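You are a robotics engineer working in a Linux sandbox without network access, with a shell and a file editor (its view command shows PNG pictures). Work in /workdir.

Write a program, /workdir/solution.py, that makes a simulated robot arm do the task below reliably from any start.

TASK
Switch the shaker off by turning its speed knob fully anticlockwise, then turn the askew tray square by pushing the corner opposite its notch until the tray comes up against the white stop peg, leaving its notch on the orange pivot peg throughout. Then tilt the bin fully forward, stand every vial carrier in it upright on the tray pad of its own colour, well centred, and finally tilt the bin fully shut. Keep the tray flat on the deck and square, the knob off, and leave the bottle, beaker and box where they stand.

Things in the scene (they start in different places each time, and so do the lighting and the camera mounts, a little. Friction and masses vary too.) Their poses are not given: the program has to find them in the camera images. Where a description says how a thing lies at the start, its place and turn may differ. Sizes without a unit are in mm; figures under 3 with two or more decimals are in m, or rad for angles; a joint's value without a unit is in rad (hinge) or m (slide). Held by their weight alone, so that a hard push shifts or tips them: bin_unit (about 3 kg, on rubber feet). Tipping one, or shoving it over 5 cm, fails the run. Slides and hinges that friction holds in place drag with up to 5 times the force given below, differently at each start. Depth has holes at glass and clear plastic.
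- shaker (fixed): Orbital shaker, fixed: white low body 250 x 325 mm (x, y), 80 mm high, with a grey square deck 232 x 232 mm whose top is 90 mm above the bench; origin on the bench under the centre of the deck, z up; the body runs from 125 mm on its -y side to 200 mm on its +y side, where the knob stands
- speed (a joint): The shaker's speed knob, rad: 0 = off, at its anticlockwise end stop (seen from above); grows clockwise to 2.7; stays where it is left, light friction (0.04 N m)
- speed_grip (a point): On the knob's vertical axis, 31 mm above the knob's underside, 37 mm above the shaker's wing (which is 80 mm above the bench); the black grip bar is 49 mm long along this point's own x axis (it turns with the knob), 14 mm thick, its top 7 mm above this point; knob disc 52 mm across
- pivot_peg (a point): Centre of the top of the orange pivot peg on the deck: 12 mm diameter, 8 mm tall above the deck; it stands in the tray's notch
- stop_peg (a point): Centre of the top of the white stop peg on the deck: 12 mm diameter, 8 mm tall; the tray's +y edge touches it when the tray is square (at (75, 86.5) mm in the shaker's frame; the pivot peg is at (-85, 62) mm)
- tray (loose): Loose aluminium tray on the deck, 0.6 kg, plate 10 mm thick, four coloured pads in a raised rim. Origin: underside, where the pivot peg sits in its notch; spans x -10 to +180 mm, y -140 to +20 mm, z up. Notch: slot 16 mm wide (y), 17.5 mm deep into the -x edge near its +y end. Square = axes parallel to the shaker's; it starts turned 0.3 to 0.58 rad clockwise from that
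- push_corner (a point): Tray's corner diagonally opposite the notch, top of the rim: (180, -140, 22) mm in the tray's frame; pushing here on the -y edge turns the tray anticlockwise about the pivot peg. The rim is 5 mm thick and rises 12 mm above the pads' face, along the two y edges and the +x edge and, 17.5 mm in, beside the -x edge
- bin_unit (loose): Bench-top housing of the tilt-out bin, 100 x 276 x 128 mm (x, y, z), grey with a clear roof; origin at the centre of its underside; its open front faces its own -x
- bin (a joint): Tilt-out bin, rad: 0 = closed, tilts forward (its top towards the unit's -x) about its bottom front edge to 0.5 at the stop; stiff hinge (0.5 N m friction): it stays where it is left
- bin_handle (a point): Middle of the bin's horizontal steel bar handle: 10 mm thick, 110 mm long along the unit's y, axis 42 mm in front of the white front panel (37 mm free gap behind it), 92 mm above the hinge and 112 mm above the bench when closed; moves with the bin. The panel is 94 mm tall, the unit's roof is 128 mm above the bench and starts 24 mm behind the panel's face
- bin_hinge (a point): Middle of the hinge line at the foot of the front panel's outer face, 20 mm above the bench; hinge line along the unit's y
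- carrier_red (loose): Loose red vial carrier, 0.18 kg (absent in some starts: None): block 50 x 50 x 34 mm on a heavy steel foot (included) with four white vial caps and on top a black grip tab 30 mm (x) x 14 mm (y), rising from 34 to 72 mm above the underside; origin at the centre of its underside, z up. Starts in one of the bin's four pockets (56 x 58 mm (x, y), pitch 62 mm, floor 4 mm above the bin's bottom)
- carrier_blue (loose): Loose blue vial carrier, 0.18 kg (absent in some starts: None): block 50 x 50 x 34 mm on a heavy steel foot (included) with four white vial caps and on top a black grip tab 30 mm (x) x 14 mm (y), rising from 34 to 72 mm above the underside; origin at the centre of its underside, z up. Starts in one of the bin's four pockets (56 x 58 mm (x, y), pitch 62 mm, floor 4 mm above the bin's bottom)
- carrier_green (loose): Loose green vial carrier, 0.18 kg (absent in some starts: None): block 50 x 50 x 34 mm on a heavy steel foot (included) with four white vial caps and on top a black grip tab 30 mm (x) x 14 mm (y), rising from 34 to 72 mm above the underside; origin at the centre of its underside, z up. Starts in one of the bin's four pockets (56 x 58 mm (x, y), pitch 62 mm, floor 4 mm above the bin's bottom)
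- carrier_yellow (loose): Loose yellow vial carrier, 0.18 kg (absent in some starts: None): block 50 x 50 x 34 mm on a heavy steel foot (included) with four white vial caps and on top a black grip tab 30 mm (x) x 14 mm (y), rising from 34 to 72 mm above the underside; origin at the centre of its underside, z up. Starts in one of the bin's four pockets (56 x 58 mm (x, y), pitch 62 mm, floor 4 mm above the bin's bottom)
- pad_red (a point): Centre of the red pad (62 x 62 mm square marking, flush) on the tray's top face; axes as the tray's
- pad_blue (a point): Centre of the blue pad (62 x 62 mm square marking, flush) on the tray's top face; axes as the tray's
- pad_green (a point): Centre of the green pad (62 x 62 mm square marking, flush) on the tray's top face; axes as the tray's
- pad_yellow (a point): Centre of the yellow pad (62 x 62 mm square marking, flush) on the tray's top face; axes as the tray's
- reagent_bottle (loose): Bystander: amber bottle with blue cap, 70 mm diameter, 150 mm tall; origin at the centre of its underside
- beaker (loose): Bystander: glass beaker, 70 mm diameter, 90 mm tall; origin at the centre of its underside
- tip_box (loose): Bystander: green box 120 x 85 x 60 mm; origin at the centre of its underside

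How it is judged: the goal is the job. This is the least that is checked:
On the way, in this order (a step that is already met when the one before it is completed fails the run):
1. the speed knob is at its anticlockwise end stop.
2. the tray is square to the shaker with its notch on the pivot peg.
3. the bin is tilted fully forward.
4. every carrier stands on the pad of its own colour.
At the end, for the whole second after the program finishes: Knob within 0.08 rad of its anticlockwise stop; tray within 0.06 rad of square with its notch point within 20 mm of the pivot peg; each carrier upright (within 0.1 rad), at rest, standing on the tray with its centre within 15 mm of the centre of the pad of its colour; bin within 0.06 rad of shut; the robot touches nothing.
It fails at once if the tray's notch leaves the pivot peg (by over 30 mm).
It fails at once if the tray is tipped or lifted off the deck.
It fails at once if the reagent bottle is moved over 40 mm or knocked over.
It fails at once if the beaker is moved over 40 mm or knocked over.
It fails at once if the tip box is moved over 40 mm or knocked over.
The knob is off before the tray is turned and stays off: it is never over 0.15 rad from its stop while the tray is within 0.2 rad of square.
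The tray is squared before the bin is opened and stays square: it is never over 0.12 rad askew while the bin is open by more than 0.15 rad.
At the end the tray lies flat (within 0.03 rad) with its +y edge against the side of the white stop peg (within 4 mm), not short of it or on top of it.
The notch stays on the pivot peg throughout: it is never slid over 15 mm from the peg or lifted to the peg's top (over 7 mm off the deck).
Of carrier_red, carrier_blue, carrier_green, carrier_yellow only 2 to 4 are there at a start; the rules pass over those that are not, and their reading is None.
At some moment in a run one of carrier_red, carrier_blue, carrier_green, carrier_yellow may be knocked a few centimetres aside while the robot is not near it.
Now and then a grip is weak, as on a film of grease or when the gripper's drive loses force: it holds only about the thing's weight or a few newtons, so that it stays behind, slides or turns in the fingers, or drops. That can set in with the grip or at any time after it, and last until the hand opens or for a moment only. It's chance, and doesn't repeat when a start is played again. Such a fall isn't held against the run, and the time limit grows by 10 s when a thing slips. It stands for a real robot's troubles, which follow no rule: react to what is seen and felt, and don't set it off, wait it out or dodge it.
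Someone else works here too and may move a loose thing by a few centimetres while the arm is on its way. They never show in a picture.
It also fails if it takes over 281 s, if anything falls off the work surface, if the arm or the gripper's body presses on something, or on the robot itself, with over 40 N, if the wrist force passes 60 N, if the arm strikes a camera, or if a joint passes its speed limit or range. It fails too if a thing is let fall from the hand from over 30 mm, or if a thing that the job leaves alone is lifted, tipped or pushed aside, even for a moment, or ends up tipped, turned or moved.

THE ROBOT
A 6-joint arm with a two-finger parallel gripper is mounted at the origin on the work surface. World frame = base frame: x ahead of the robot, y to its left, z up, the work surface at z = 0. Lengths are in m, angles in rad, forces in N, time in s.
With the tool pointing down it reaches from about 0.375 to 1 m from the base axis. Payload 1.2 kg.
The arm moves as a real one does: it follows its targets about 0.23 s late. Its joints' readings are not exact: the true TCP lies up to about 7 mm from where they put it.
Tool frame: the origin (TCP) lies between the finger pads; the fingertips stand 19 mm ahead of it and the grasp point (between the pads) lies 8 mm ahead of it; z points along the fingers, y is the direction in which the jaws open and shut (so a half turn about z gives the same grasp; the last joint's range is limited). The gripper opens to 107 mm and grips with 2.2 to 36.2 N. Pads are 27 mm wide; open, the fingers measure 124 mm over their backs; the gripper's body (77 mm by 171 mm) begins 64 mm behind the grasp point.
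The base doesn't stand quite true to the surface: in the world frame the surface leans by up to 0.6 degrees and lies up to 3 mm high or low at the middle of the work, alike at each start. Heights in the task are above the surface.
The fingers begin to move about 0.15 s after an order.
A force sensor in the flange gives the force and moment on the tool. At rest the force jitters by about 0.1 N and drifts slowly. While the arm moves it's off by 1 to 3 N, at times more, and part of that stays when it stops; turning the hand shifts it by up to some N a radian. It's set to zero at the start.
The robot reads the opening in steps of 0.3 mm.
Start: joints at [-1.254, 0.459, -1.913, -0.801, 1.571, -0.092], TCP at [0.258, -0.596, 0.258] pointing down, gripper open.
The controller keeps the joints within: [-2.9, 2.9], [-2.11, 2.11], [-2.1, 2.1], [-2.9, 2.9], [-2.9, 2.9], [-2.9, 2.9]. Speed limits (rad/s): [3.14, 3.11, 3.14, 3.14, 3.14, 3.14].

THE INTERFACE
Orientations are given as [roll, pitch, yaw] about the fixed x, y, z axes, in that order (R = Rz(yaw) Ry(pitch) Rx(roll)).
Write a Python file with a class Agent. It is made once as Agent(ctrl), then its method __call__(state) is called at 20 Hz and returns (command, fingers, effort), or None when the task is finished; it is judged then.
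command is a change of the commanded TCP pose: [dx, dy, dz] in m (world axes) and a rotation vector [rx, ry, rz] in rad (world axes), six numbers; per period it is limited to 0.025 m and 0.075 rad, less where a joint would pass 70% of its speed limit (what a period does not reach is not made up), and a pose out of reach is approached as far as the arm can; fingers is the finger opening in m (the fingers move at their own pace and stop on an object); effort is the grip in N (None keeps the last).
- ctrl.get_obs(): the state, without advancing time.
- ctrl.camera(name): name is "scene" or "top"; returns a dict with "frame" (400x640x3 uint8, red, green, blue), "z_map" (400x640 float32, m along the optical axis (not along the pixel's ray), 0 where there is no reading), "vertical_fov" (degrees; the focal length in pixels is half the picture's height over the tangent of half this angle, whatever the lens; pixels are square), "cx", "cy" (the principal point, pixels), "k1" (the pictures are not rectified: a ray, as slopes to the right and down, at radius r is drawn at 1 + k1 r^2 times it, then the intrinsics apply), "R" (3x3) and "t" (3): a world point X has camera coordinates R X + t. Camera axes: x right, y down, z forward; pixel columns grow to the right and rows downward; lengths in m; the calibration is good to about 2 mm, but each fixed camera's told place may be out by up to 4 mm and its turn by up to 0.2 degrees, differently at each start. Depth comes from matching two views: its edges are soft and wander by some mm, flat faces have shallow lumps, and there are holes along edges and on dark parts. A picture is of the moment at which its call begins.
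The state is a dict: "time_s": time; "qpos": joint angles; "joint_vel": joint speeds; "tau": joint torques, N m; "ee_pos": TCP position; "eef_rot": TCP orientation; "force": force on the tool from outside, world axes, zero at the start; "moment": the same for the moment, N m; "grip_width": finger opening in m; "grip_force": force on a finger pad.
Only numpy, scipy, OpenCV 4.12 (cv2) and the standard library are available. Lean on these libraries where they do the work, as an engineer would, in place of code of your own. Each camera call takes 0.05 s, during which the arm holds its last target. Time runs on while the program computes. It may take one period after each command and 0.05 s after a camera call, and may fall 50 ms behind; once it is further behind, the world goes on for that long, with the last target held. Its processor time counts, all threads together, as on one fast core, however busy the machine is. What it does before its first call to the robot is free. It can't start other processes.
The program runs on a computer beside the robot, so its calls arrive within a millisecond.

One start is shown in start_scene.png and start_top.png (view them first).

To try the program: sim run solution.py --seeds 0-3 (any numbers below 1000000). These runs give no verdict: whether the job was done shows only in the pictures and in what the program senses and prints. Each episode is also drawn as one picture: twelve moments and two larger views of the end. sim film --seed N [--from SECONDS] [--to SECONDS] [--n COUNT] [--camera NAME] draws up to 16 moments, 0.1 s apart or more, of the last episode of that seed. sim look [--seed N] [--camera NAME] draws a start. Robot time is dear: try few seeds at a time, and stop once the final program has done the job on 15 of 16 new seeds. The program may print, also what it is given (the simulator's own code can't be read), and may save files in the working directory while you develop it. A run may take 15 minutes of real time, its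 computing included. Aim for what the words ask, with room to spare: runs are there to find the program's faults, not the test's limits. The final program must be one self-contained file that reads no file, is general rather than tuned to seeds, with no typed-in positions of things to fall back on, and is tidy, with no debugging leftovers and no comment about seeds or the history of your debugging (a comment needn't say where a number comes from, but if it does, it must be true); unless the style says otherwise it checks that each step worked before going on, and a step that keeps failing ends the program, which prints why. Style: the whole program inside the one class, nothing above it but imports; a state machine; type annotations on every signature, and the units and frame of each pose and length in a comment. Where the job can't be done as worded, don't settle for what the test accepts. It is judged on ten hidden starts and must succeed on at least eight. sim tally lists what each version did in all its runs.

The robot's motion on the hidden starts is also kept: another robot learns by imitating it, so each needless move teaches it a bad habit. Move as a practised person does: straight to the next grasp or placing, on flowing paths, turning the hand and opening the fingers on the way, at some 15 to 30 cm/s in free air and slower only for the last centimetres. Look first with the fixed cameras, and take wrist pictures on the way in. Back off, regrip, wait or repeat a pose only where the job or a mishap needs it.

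View /workdir/start_scene.png

View /workdir/start_top.png

```bash
cd /workdir; ls -la; sim --help; sim run --help; sim look --help; sim film --help; nproc; python3 -V
```

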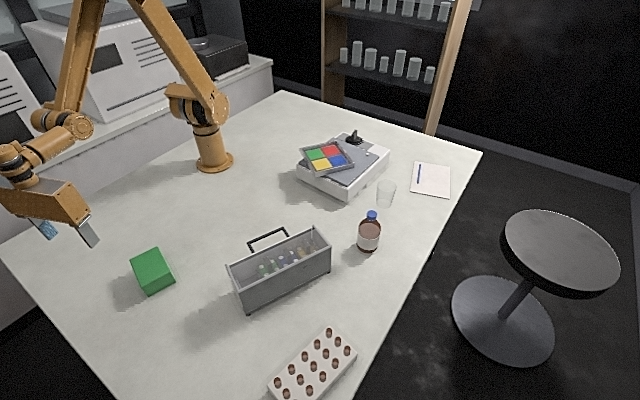

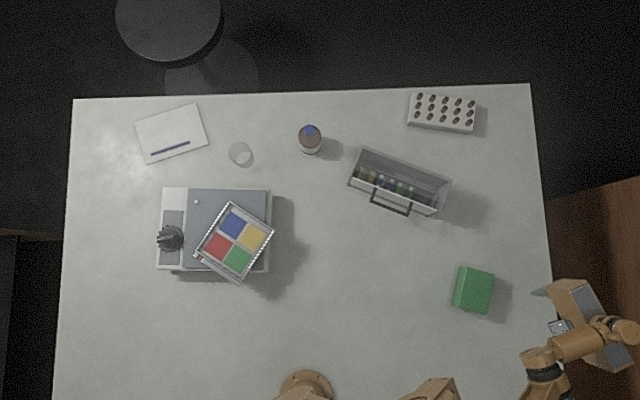

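```text
total 820
drwxr-xr-x  3 agent agent   4096 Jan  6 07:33 .
drwxr-xr-x 23 root  root    4096 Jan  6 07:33 ..
drwxr-xr-x  2 agent agent   4096 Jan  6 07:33 pics
-rw-r--r--  1 agent agent 420817 Jan  1  1970 start_scene.png
-rw-r--r--  1 agent agent 403351 Jan  1  1970 start_top.png
usage: sim [-h] {run,look,film,tally} ...

positional arguments:
  {run,look,film,tally}

options:
  -h, --help            show this help message and exit
usage: sim run [-h] [--seeds SEEDS] [--film] program

positional arguments:
  program

options:
  -h, --help     show this help message and exit
  --seeds SEEDS
  --film
usage: sim look [-h] [--seed SEED] [--camera CAMERA]

options:
  -h, --help       show this help message and exit
  --seed SEED
  --camera CAMERA
usage: sim film [-h] [--seed SEED] [--from START] [--to STOP] [--n N]
                [--camera CAMERA]

options:
  -h, --help       show this help message and exit
  --seed SEED
  --from START
  --to STOP
  --n N
  --camera CAMERA
4
Python 3.13.15
```

```bash
cd /workdir; mkdir -p data; cat > probe.py <<'E'
import numpy as np, pickle, time, os
class Agent:
    def __init__(s, ctrl):
        s.c=ctrl
    def __call__(s, st):
        d={'st':st,'top':[s.c.camera('top') for i in range(4)],'scene':[s.c.camera('scene') for i in range(4)]}
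        n=len(os.listdir('/workdir/data'))
        pickle.dump(d,open(f'/workdir/data/s{n}.pkl','wb'))
        print(n,st); 
        for k in ('top','scene'): print({a:b for a,b in d[k][0].items() if a not in('frame','z_map')})
        return None
E
time sim run probe.py --seeds 0-1; ls data pics; sim tally; python3 -c "import matplotlib; print(1)"; pip list 2>/dev/null
```

```text
seed 0: ran (1.7 s)
  peaks (forces smoothed over 0.04 s; joint_speed as a share of its limit): {'wrist_N': 0.03, 'joint_speed': 0.0}
  printed:
    1 {'time_s': 0.0, 'qpos': array([-1.25443005,  0.45910861, -1.91287598, -0.80002926,  1.57080121,
           -0.09247439]), 'joint_vel': array([ 0.00101918, -0.00049992, -0.00211696, -0.00059163, -0.00147589,
           -0.00019385]), 'tau': array([ 3.63256772e-02, -2.09236720e+01,  8.93063619e+00, -1.95240697e+00,
           -3.10192939e-03,  2.08146470e-03]), 'ee_pos': array([ 0.25831444, -0.59635105,  0.25703121]), 'eef_rot': array([-3.14148076e+00,  1.15360653e-03, -1.16195560e+00]), 'force': array([0., 0., 0.]), 'moment': array([-7.09474017e-05, -9.98252608e-04,  6.03853384e-04]), 'grip_force': 0.0, 'grip_width': 0.106876}
    {'vertical_fov': 53.92905120682541, 'cx': 314.9137073408977, 'cy': 201.43184158939522, 'k1': 0.019733292722648007, 'R': array([[ 0.01233422, -0.9999219 , -0.00201339],
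           [-0.98484353, -0.01179979, -0.17304331],
           [ 0.17300604,  0.00411722, -0.98491216]]), 't': array([-0.06547306,  0.58170557,  1.1484135 ])}
    {'vertical_fov': 65.37640056591508, 'cx': 321.85997938917177, 'cy': 200.57394755054798, 'k1': -0.017960190900593188, 'R': array([[ 0.80001425,  0.59997324,  0.00305165],
           [ 0.42340058, -0.56095102, -0.71138309],
           [-0.42509899,  0.57040868, -0.70279783]]), 't': array([-0.41774592, -0.21438002,  1.38776182])}
seed 1: ran (1.7 s)
  peaks (forces smoothed over 0.04 s; joint_speed as a share of its limit): {'wrist_N': 0.03, 'joint_speed': 0.0}
  printed:
    0 {'time_s': 0.0, 'qpos': array([-1.2543954 ,  0.45914037, -1.91292431, -0.80006375,  1.570811  ,
           -0.09238273]), 'joint_vel': array([-0.00031406,  0.00043992, -0.00183261,  0.00013053,  0.00223409,
            0.00148839]), 'tau': array([ 3.74830815e-02, -2.09306708e+01,  8.93327779e+00, -1.95161435e+00,
            2.79594541e-03,  4.91678873e-03]), 'ee_pos': array([ 0.25833194, -0.59632617,  0.25699578]), 'eef_rot': array([-3.14146692e+00,  1.19811143e-03, -1.16201261e+00]), 'force': array([0., 0., 0.]), 'moment': array([0.01157032, 0.0077131 , 0.00435982]), 'grip_force': 0.0, 'grip_width': 0.106876}
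    {'vertical_fov': 53.92905120682541, 'cx': 314.9137073408977, 'cy': 201.43184158939522, 'k1': 0.019733292722648007, 'R': array([[ 0.01412805, -0.9995784 ,  0.02536583],
           [-0.98389659, -0.01841802, -0.17778718],
           [ 0.17817941, -0.02244557, -0.98374199]]), 't': array([-0.07949368,  0.58596497,  1.1272738 ])}
    {'vertical_fov': 65.37640056591508, 'cx': 321.85997938917177, 'cy': 200.57394755054798, 'k1': -0.017960190900593188, 'R': array([[ 0.82522774,  0.56461509, -0.01445611],
           [ 0.40274942, -0.60620736, -0.68578826],
           [-0.3959698 ,  0.56010931, -0.72765753]]), 't': array([-0.44984521, -0.22380077,  1.35576073])}
2 run
data:
s0.pkl
s1.pkl

pics:
version 1, probe.py: 2 runs, on seeds 0-1; peak wrist force 0 N, highest fall 0 mm, largest shift of a thing to be left alone 0 mm
The program as it stands hasn't run.

real	0m10.598s
user	0m0.040s
sys	0m0.004s
Traceback (most recent call last):
  File "<string>", line 1, in <module>
    import matplotlib; print(1)
    ^^^^^^^^^^^^^^^^^
ModuleNotFoundError: No module named 'matplotlib'
```

```bash
cd /workdir; rm data/*; cat > probe.py <<'E'
import numpy as np, pickle
class Agent:
    def __init__(s, ctrl):
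        s.c=ctrl
    def __call__(s, st):
        d={'st':st,'top':[s.c.camera('top') for i in range(4)],'scene':[s.c.camera('scene') for i in range(4)]}
        n='%06d'%(abs(d['top'][0]['t'][0])*1e7%1e6)
        pickle.dump(d,open(f'/workdir/data/{n}.pkl','wb'))
        print('id',n)
        return None
E
sim run probe.py --seeds 0-11 > o.txt; python3 - <<'E'
import re,os
t=open('o.txt').read()
for s,i in re.findall(r'seed (\d+):.*?id (\d+)',t,re.S): os.rename(f'data/{i}.pkl',f'data/s{s}.pkl')
import pickle,cv2,numpy as np
for cam in ('top','scene'):
    ims=[pickle.load(open(f'data/s{s}.pkl','rb'))[cam][0]['frame'][:,:,::-1] for s in range(12)]
    cv2.imwrite(f'all_{cam}.png',np.vstack([np.hstack(ims[i:i+3]) for i in range(0,12,3)]))
E
ls data pics
```

View /workdir/all_top.png

View /workdir/all_scene.png

```text
data:
s0.pkl
s1.pkl
s10.pkl
s11.pkl
s2.pkl
s3.pkl
s4.pkl
s5.pkl
s6.pkl
s7.pkl
s8.pkl
s9.pkl

pics:
```

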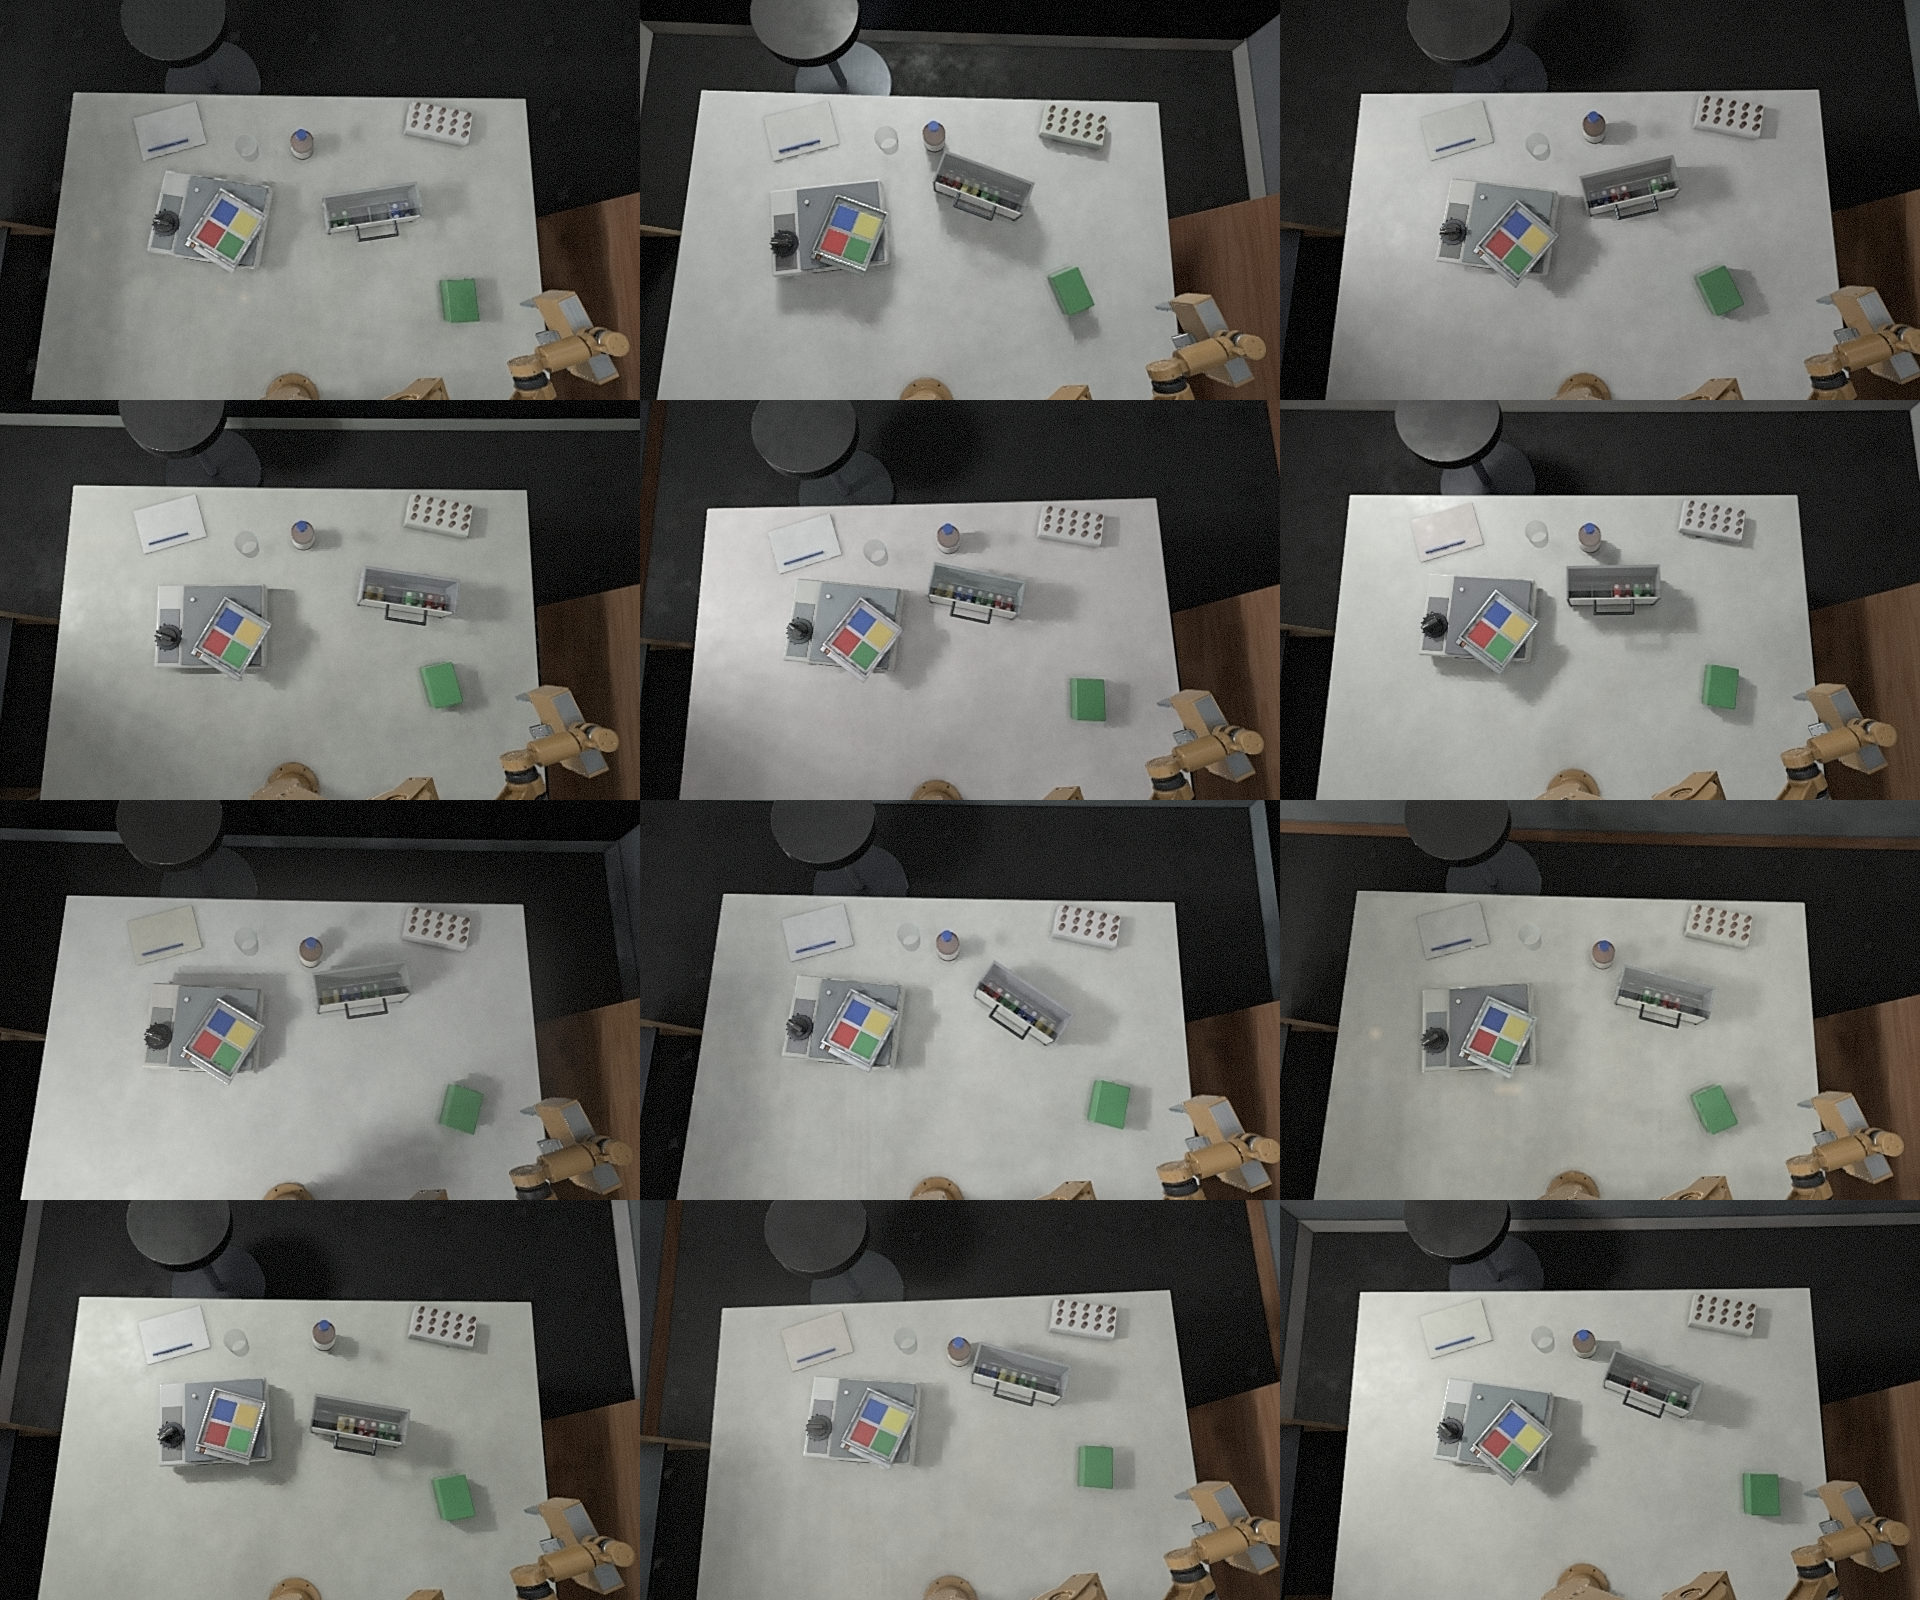

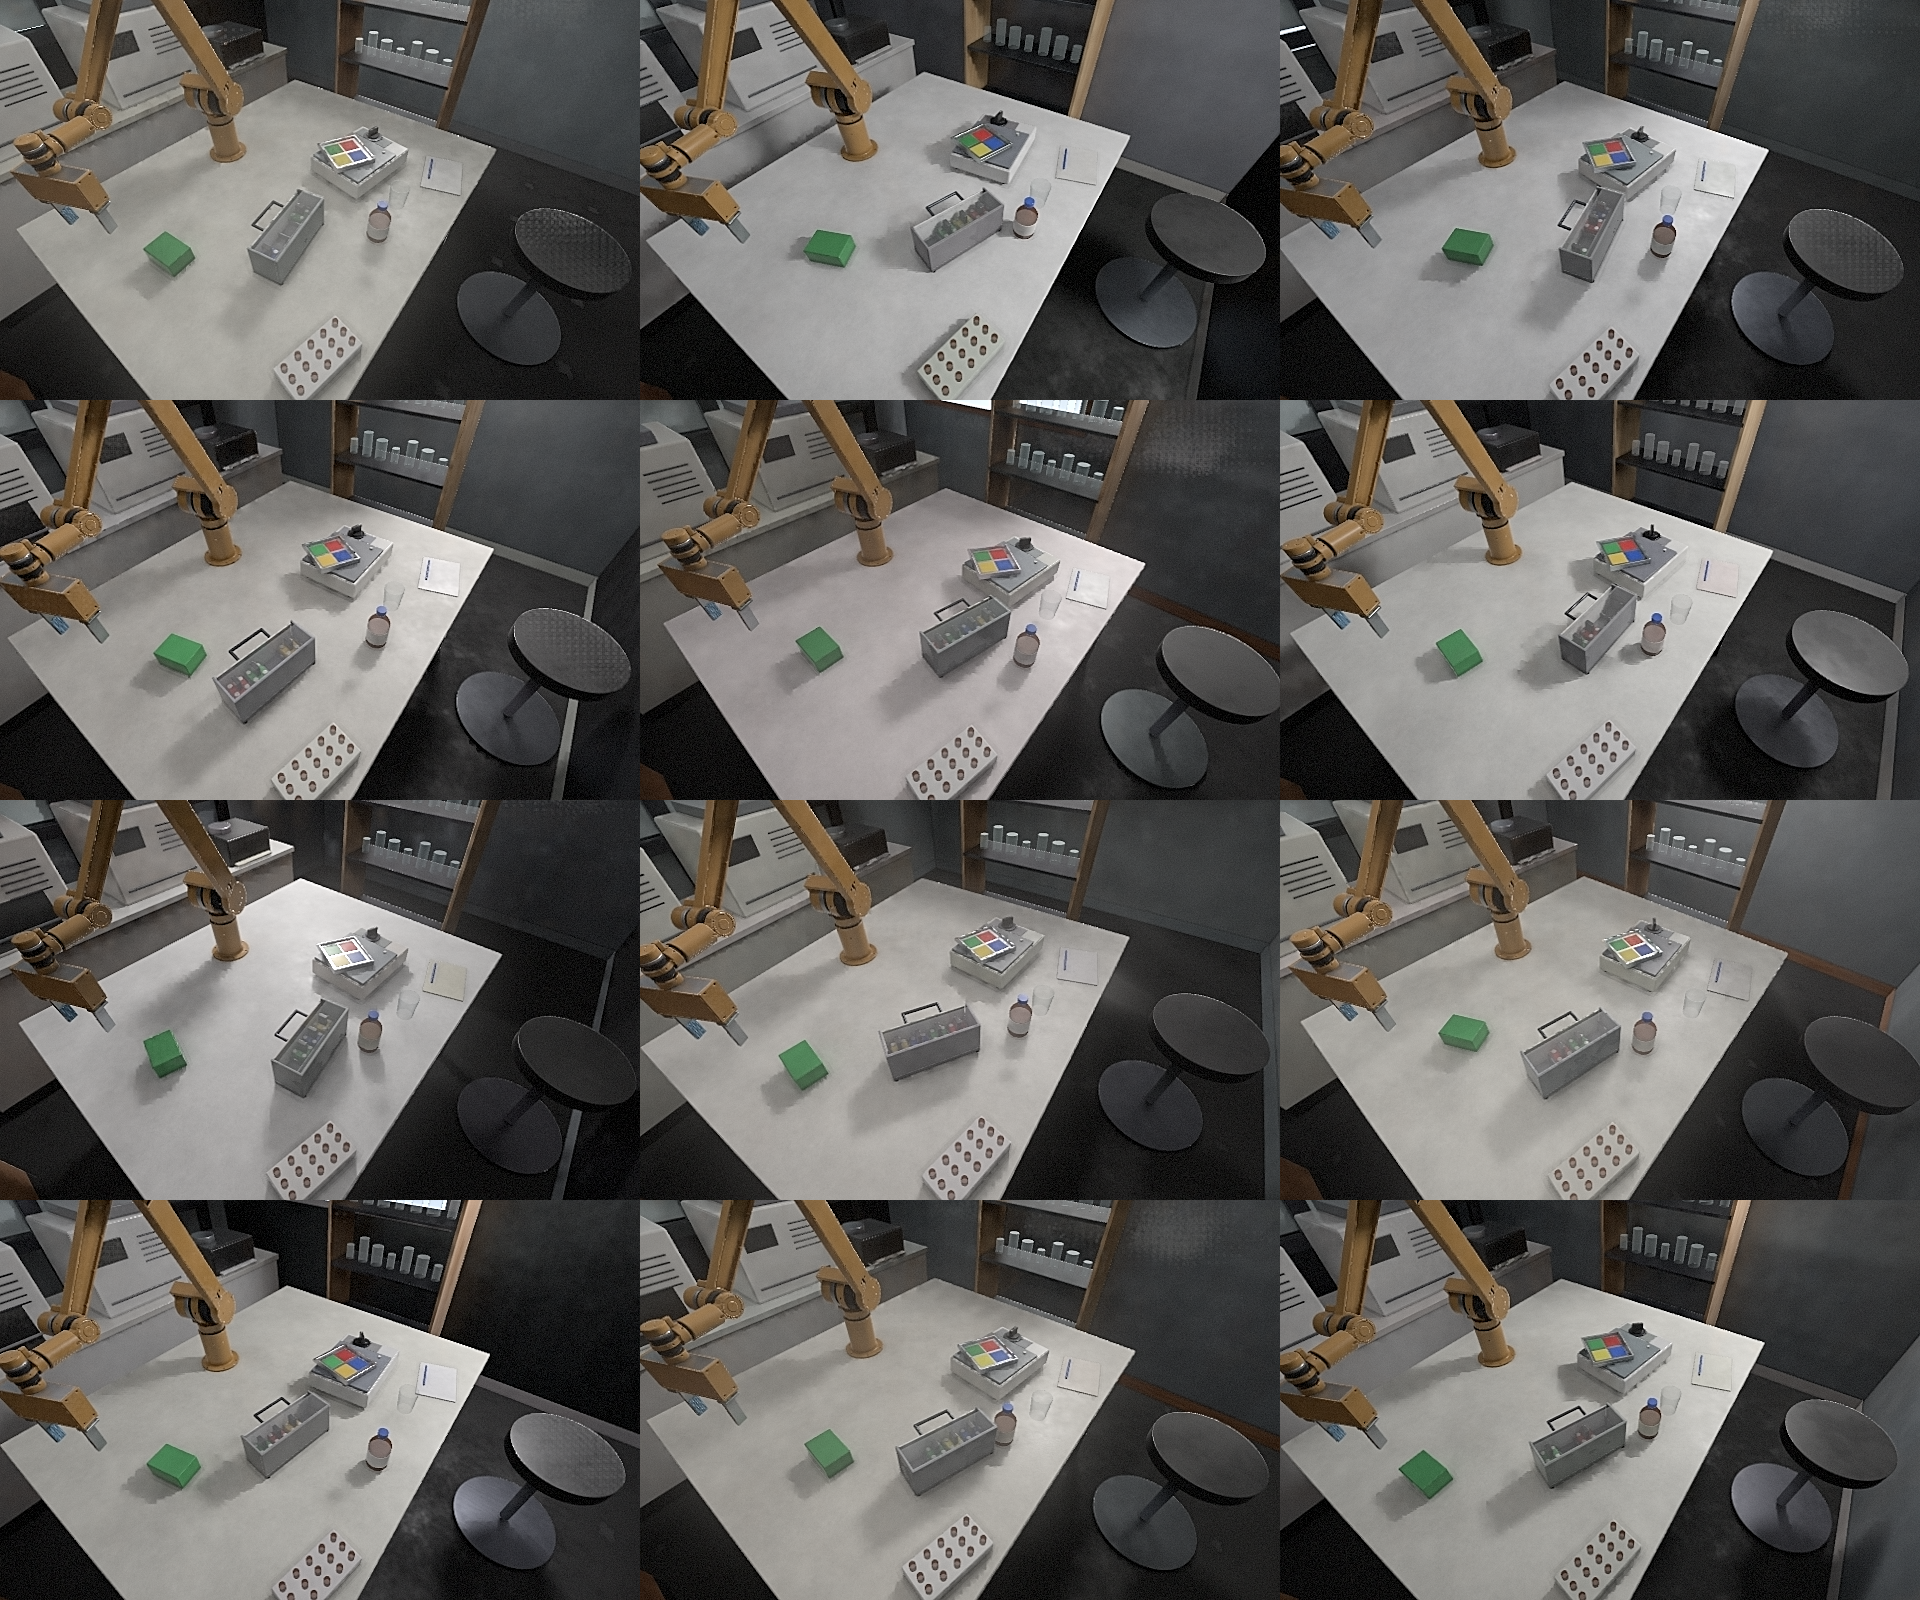

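```bash
cd /workdir; cat > u.py <<'E'
import pickle,cv2,numpy as np
def load(s): return pickle.load(open(f'/workdir/data/s{s}.pkl','rb'))
def foc(c): return 200/np.tan(np.radians(c['vertical_fov'])/2)
def proj(c,P):
    q=P@c['R'].T+c['t']; s=q[...,:2]/q[...,2:]; s=s*(1+c['k1']*(s**2).sum(-1,keepdims=True))
    return s*foc(c)+[c['cx'],c['cy']]
def rays(c):
    u,v=np.meshgrid(np.arange(640.),np.arange(400.)); d=np.stack([u-c['cx'],v-c['cy']],-1)/foc(c); s=d.copy()
    for i in range(4): s=d/(1+c['k1']*(s**2).sum(-1,keepdims=True))
    return np.dstack([s,np.ones((400,640))])
def avg(cs):
    c=dict(cs[0]); c['frame']=np.mean([k['frame'] for k in cs],0).astype(np.uint8)
    z=np.array([k['z_map'] for k in cs]); n=(z>0).sum(0); c['z_map']=z.sum(0)/np.maximum(n,1); return c
def cloud(c):
    P=(rays(c)*c['z_map'][...,None]-c['t'])@c['R']; P[c['z_map']<=0]=np.nan; return P
def ortho(c,x,y,z,h,res=0.0005,img=None):
    n=int(2*h/res); a=h-(np.arange(n)+.5)*res
    X,Y=np.meshgrid(x+a,y+a,indexing='ij'); uv=proj(c,np.dstack([X,Y,0*X+z])).astype(np.float32)
    return cv2.remap(c['frame'][:,:,::-1] if img is None else img,uv[...,0],uv[...,1],cv2.INTER_CUBIC if img is None else cv2.INTER_NEAREST)
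def hcol(z,lo=0,hi=.15):
    im=cv2.applyColorMap(np.clip((np.nan_to_num(z)-lo)/(hi-lo)*255,0,255).astype(np.uint8),cv2.COLORMAP_TURBO); im[np.isnan(z)]=0; return im
E
python3 - <<'E'
from u import *
rows=[]
for s,b in ((0,(.53,-.22)),(1,(.62,-.14))):
    d=load(s); c=avg(d['top']); P=cloud(c)
    rows.append(np.hstack([ortho(c,.5,.22,.1,.19,.0008),ortho(c,.5,.22,.1,.19,.0008,hcol(P[...,2],.06,.14)),ortho(c,*b,.11,.19,.0008),ortho(c,*b,.11,.19,.0008,hcol(P[...,2]))]))
    z=np.array([k['z_map'] for k in d['top']]); print(z[:,300:320,200:300].std(0).mean(), np.nanstd(P[300:350,100:300,2]),np.nanmean(P[300:350,100:300,2]), np.array([k['frame'] for k in d['top']])[:,300:320,200:300].std(0).mean())
    print(-c['R'].T@c['t'], -d['scene'][0]['R'].T@d['scene'][0]['t'])
cv2.imwrite('a.png',np.vstack(rows))
d=load(0)
cv2.imwrite('b.png',np.vstack([np.hstack([hcol(cloud(d[k][0])[...,2],-.008,.008),hcol(cloud(d[k][0])[...,2])]) for k in('top','scene')]))
E
```

View /workdir/a.png

View /workdir/b.png

```text
0.010758938 0.0019136995398982288 -0.0005734140954576982 1.7719162221013354
[ 0.37501405 -0.06333222  1.23161486] [ 1.01490746 -0.6612117   0.82408449]
0.010643337 0.0018305243979671335 -0.0044684302919201346 1.8298241251113758
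[ 0.37679504 -0.04336555  1.21514005] [ 0.99820068 -0.6410545   0.82654655]
```

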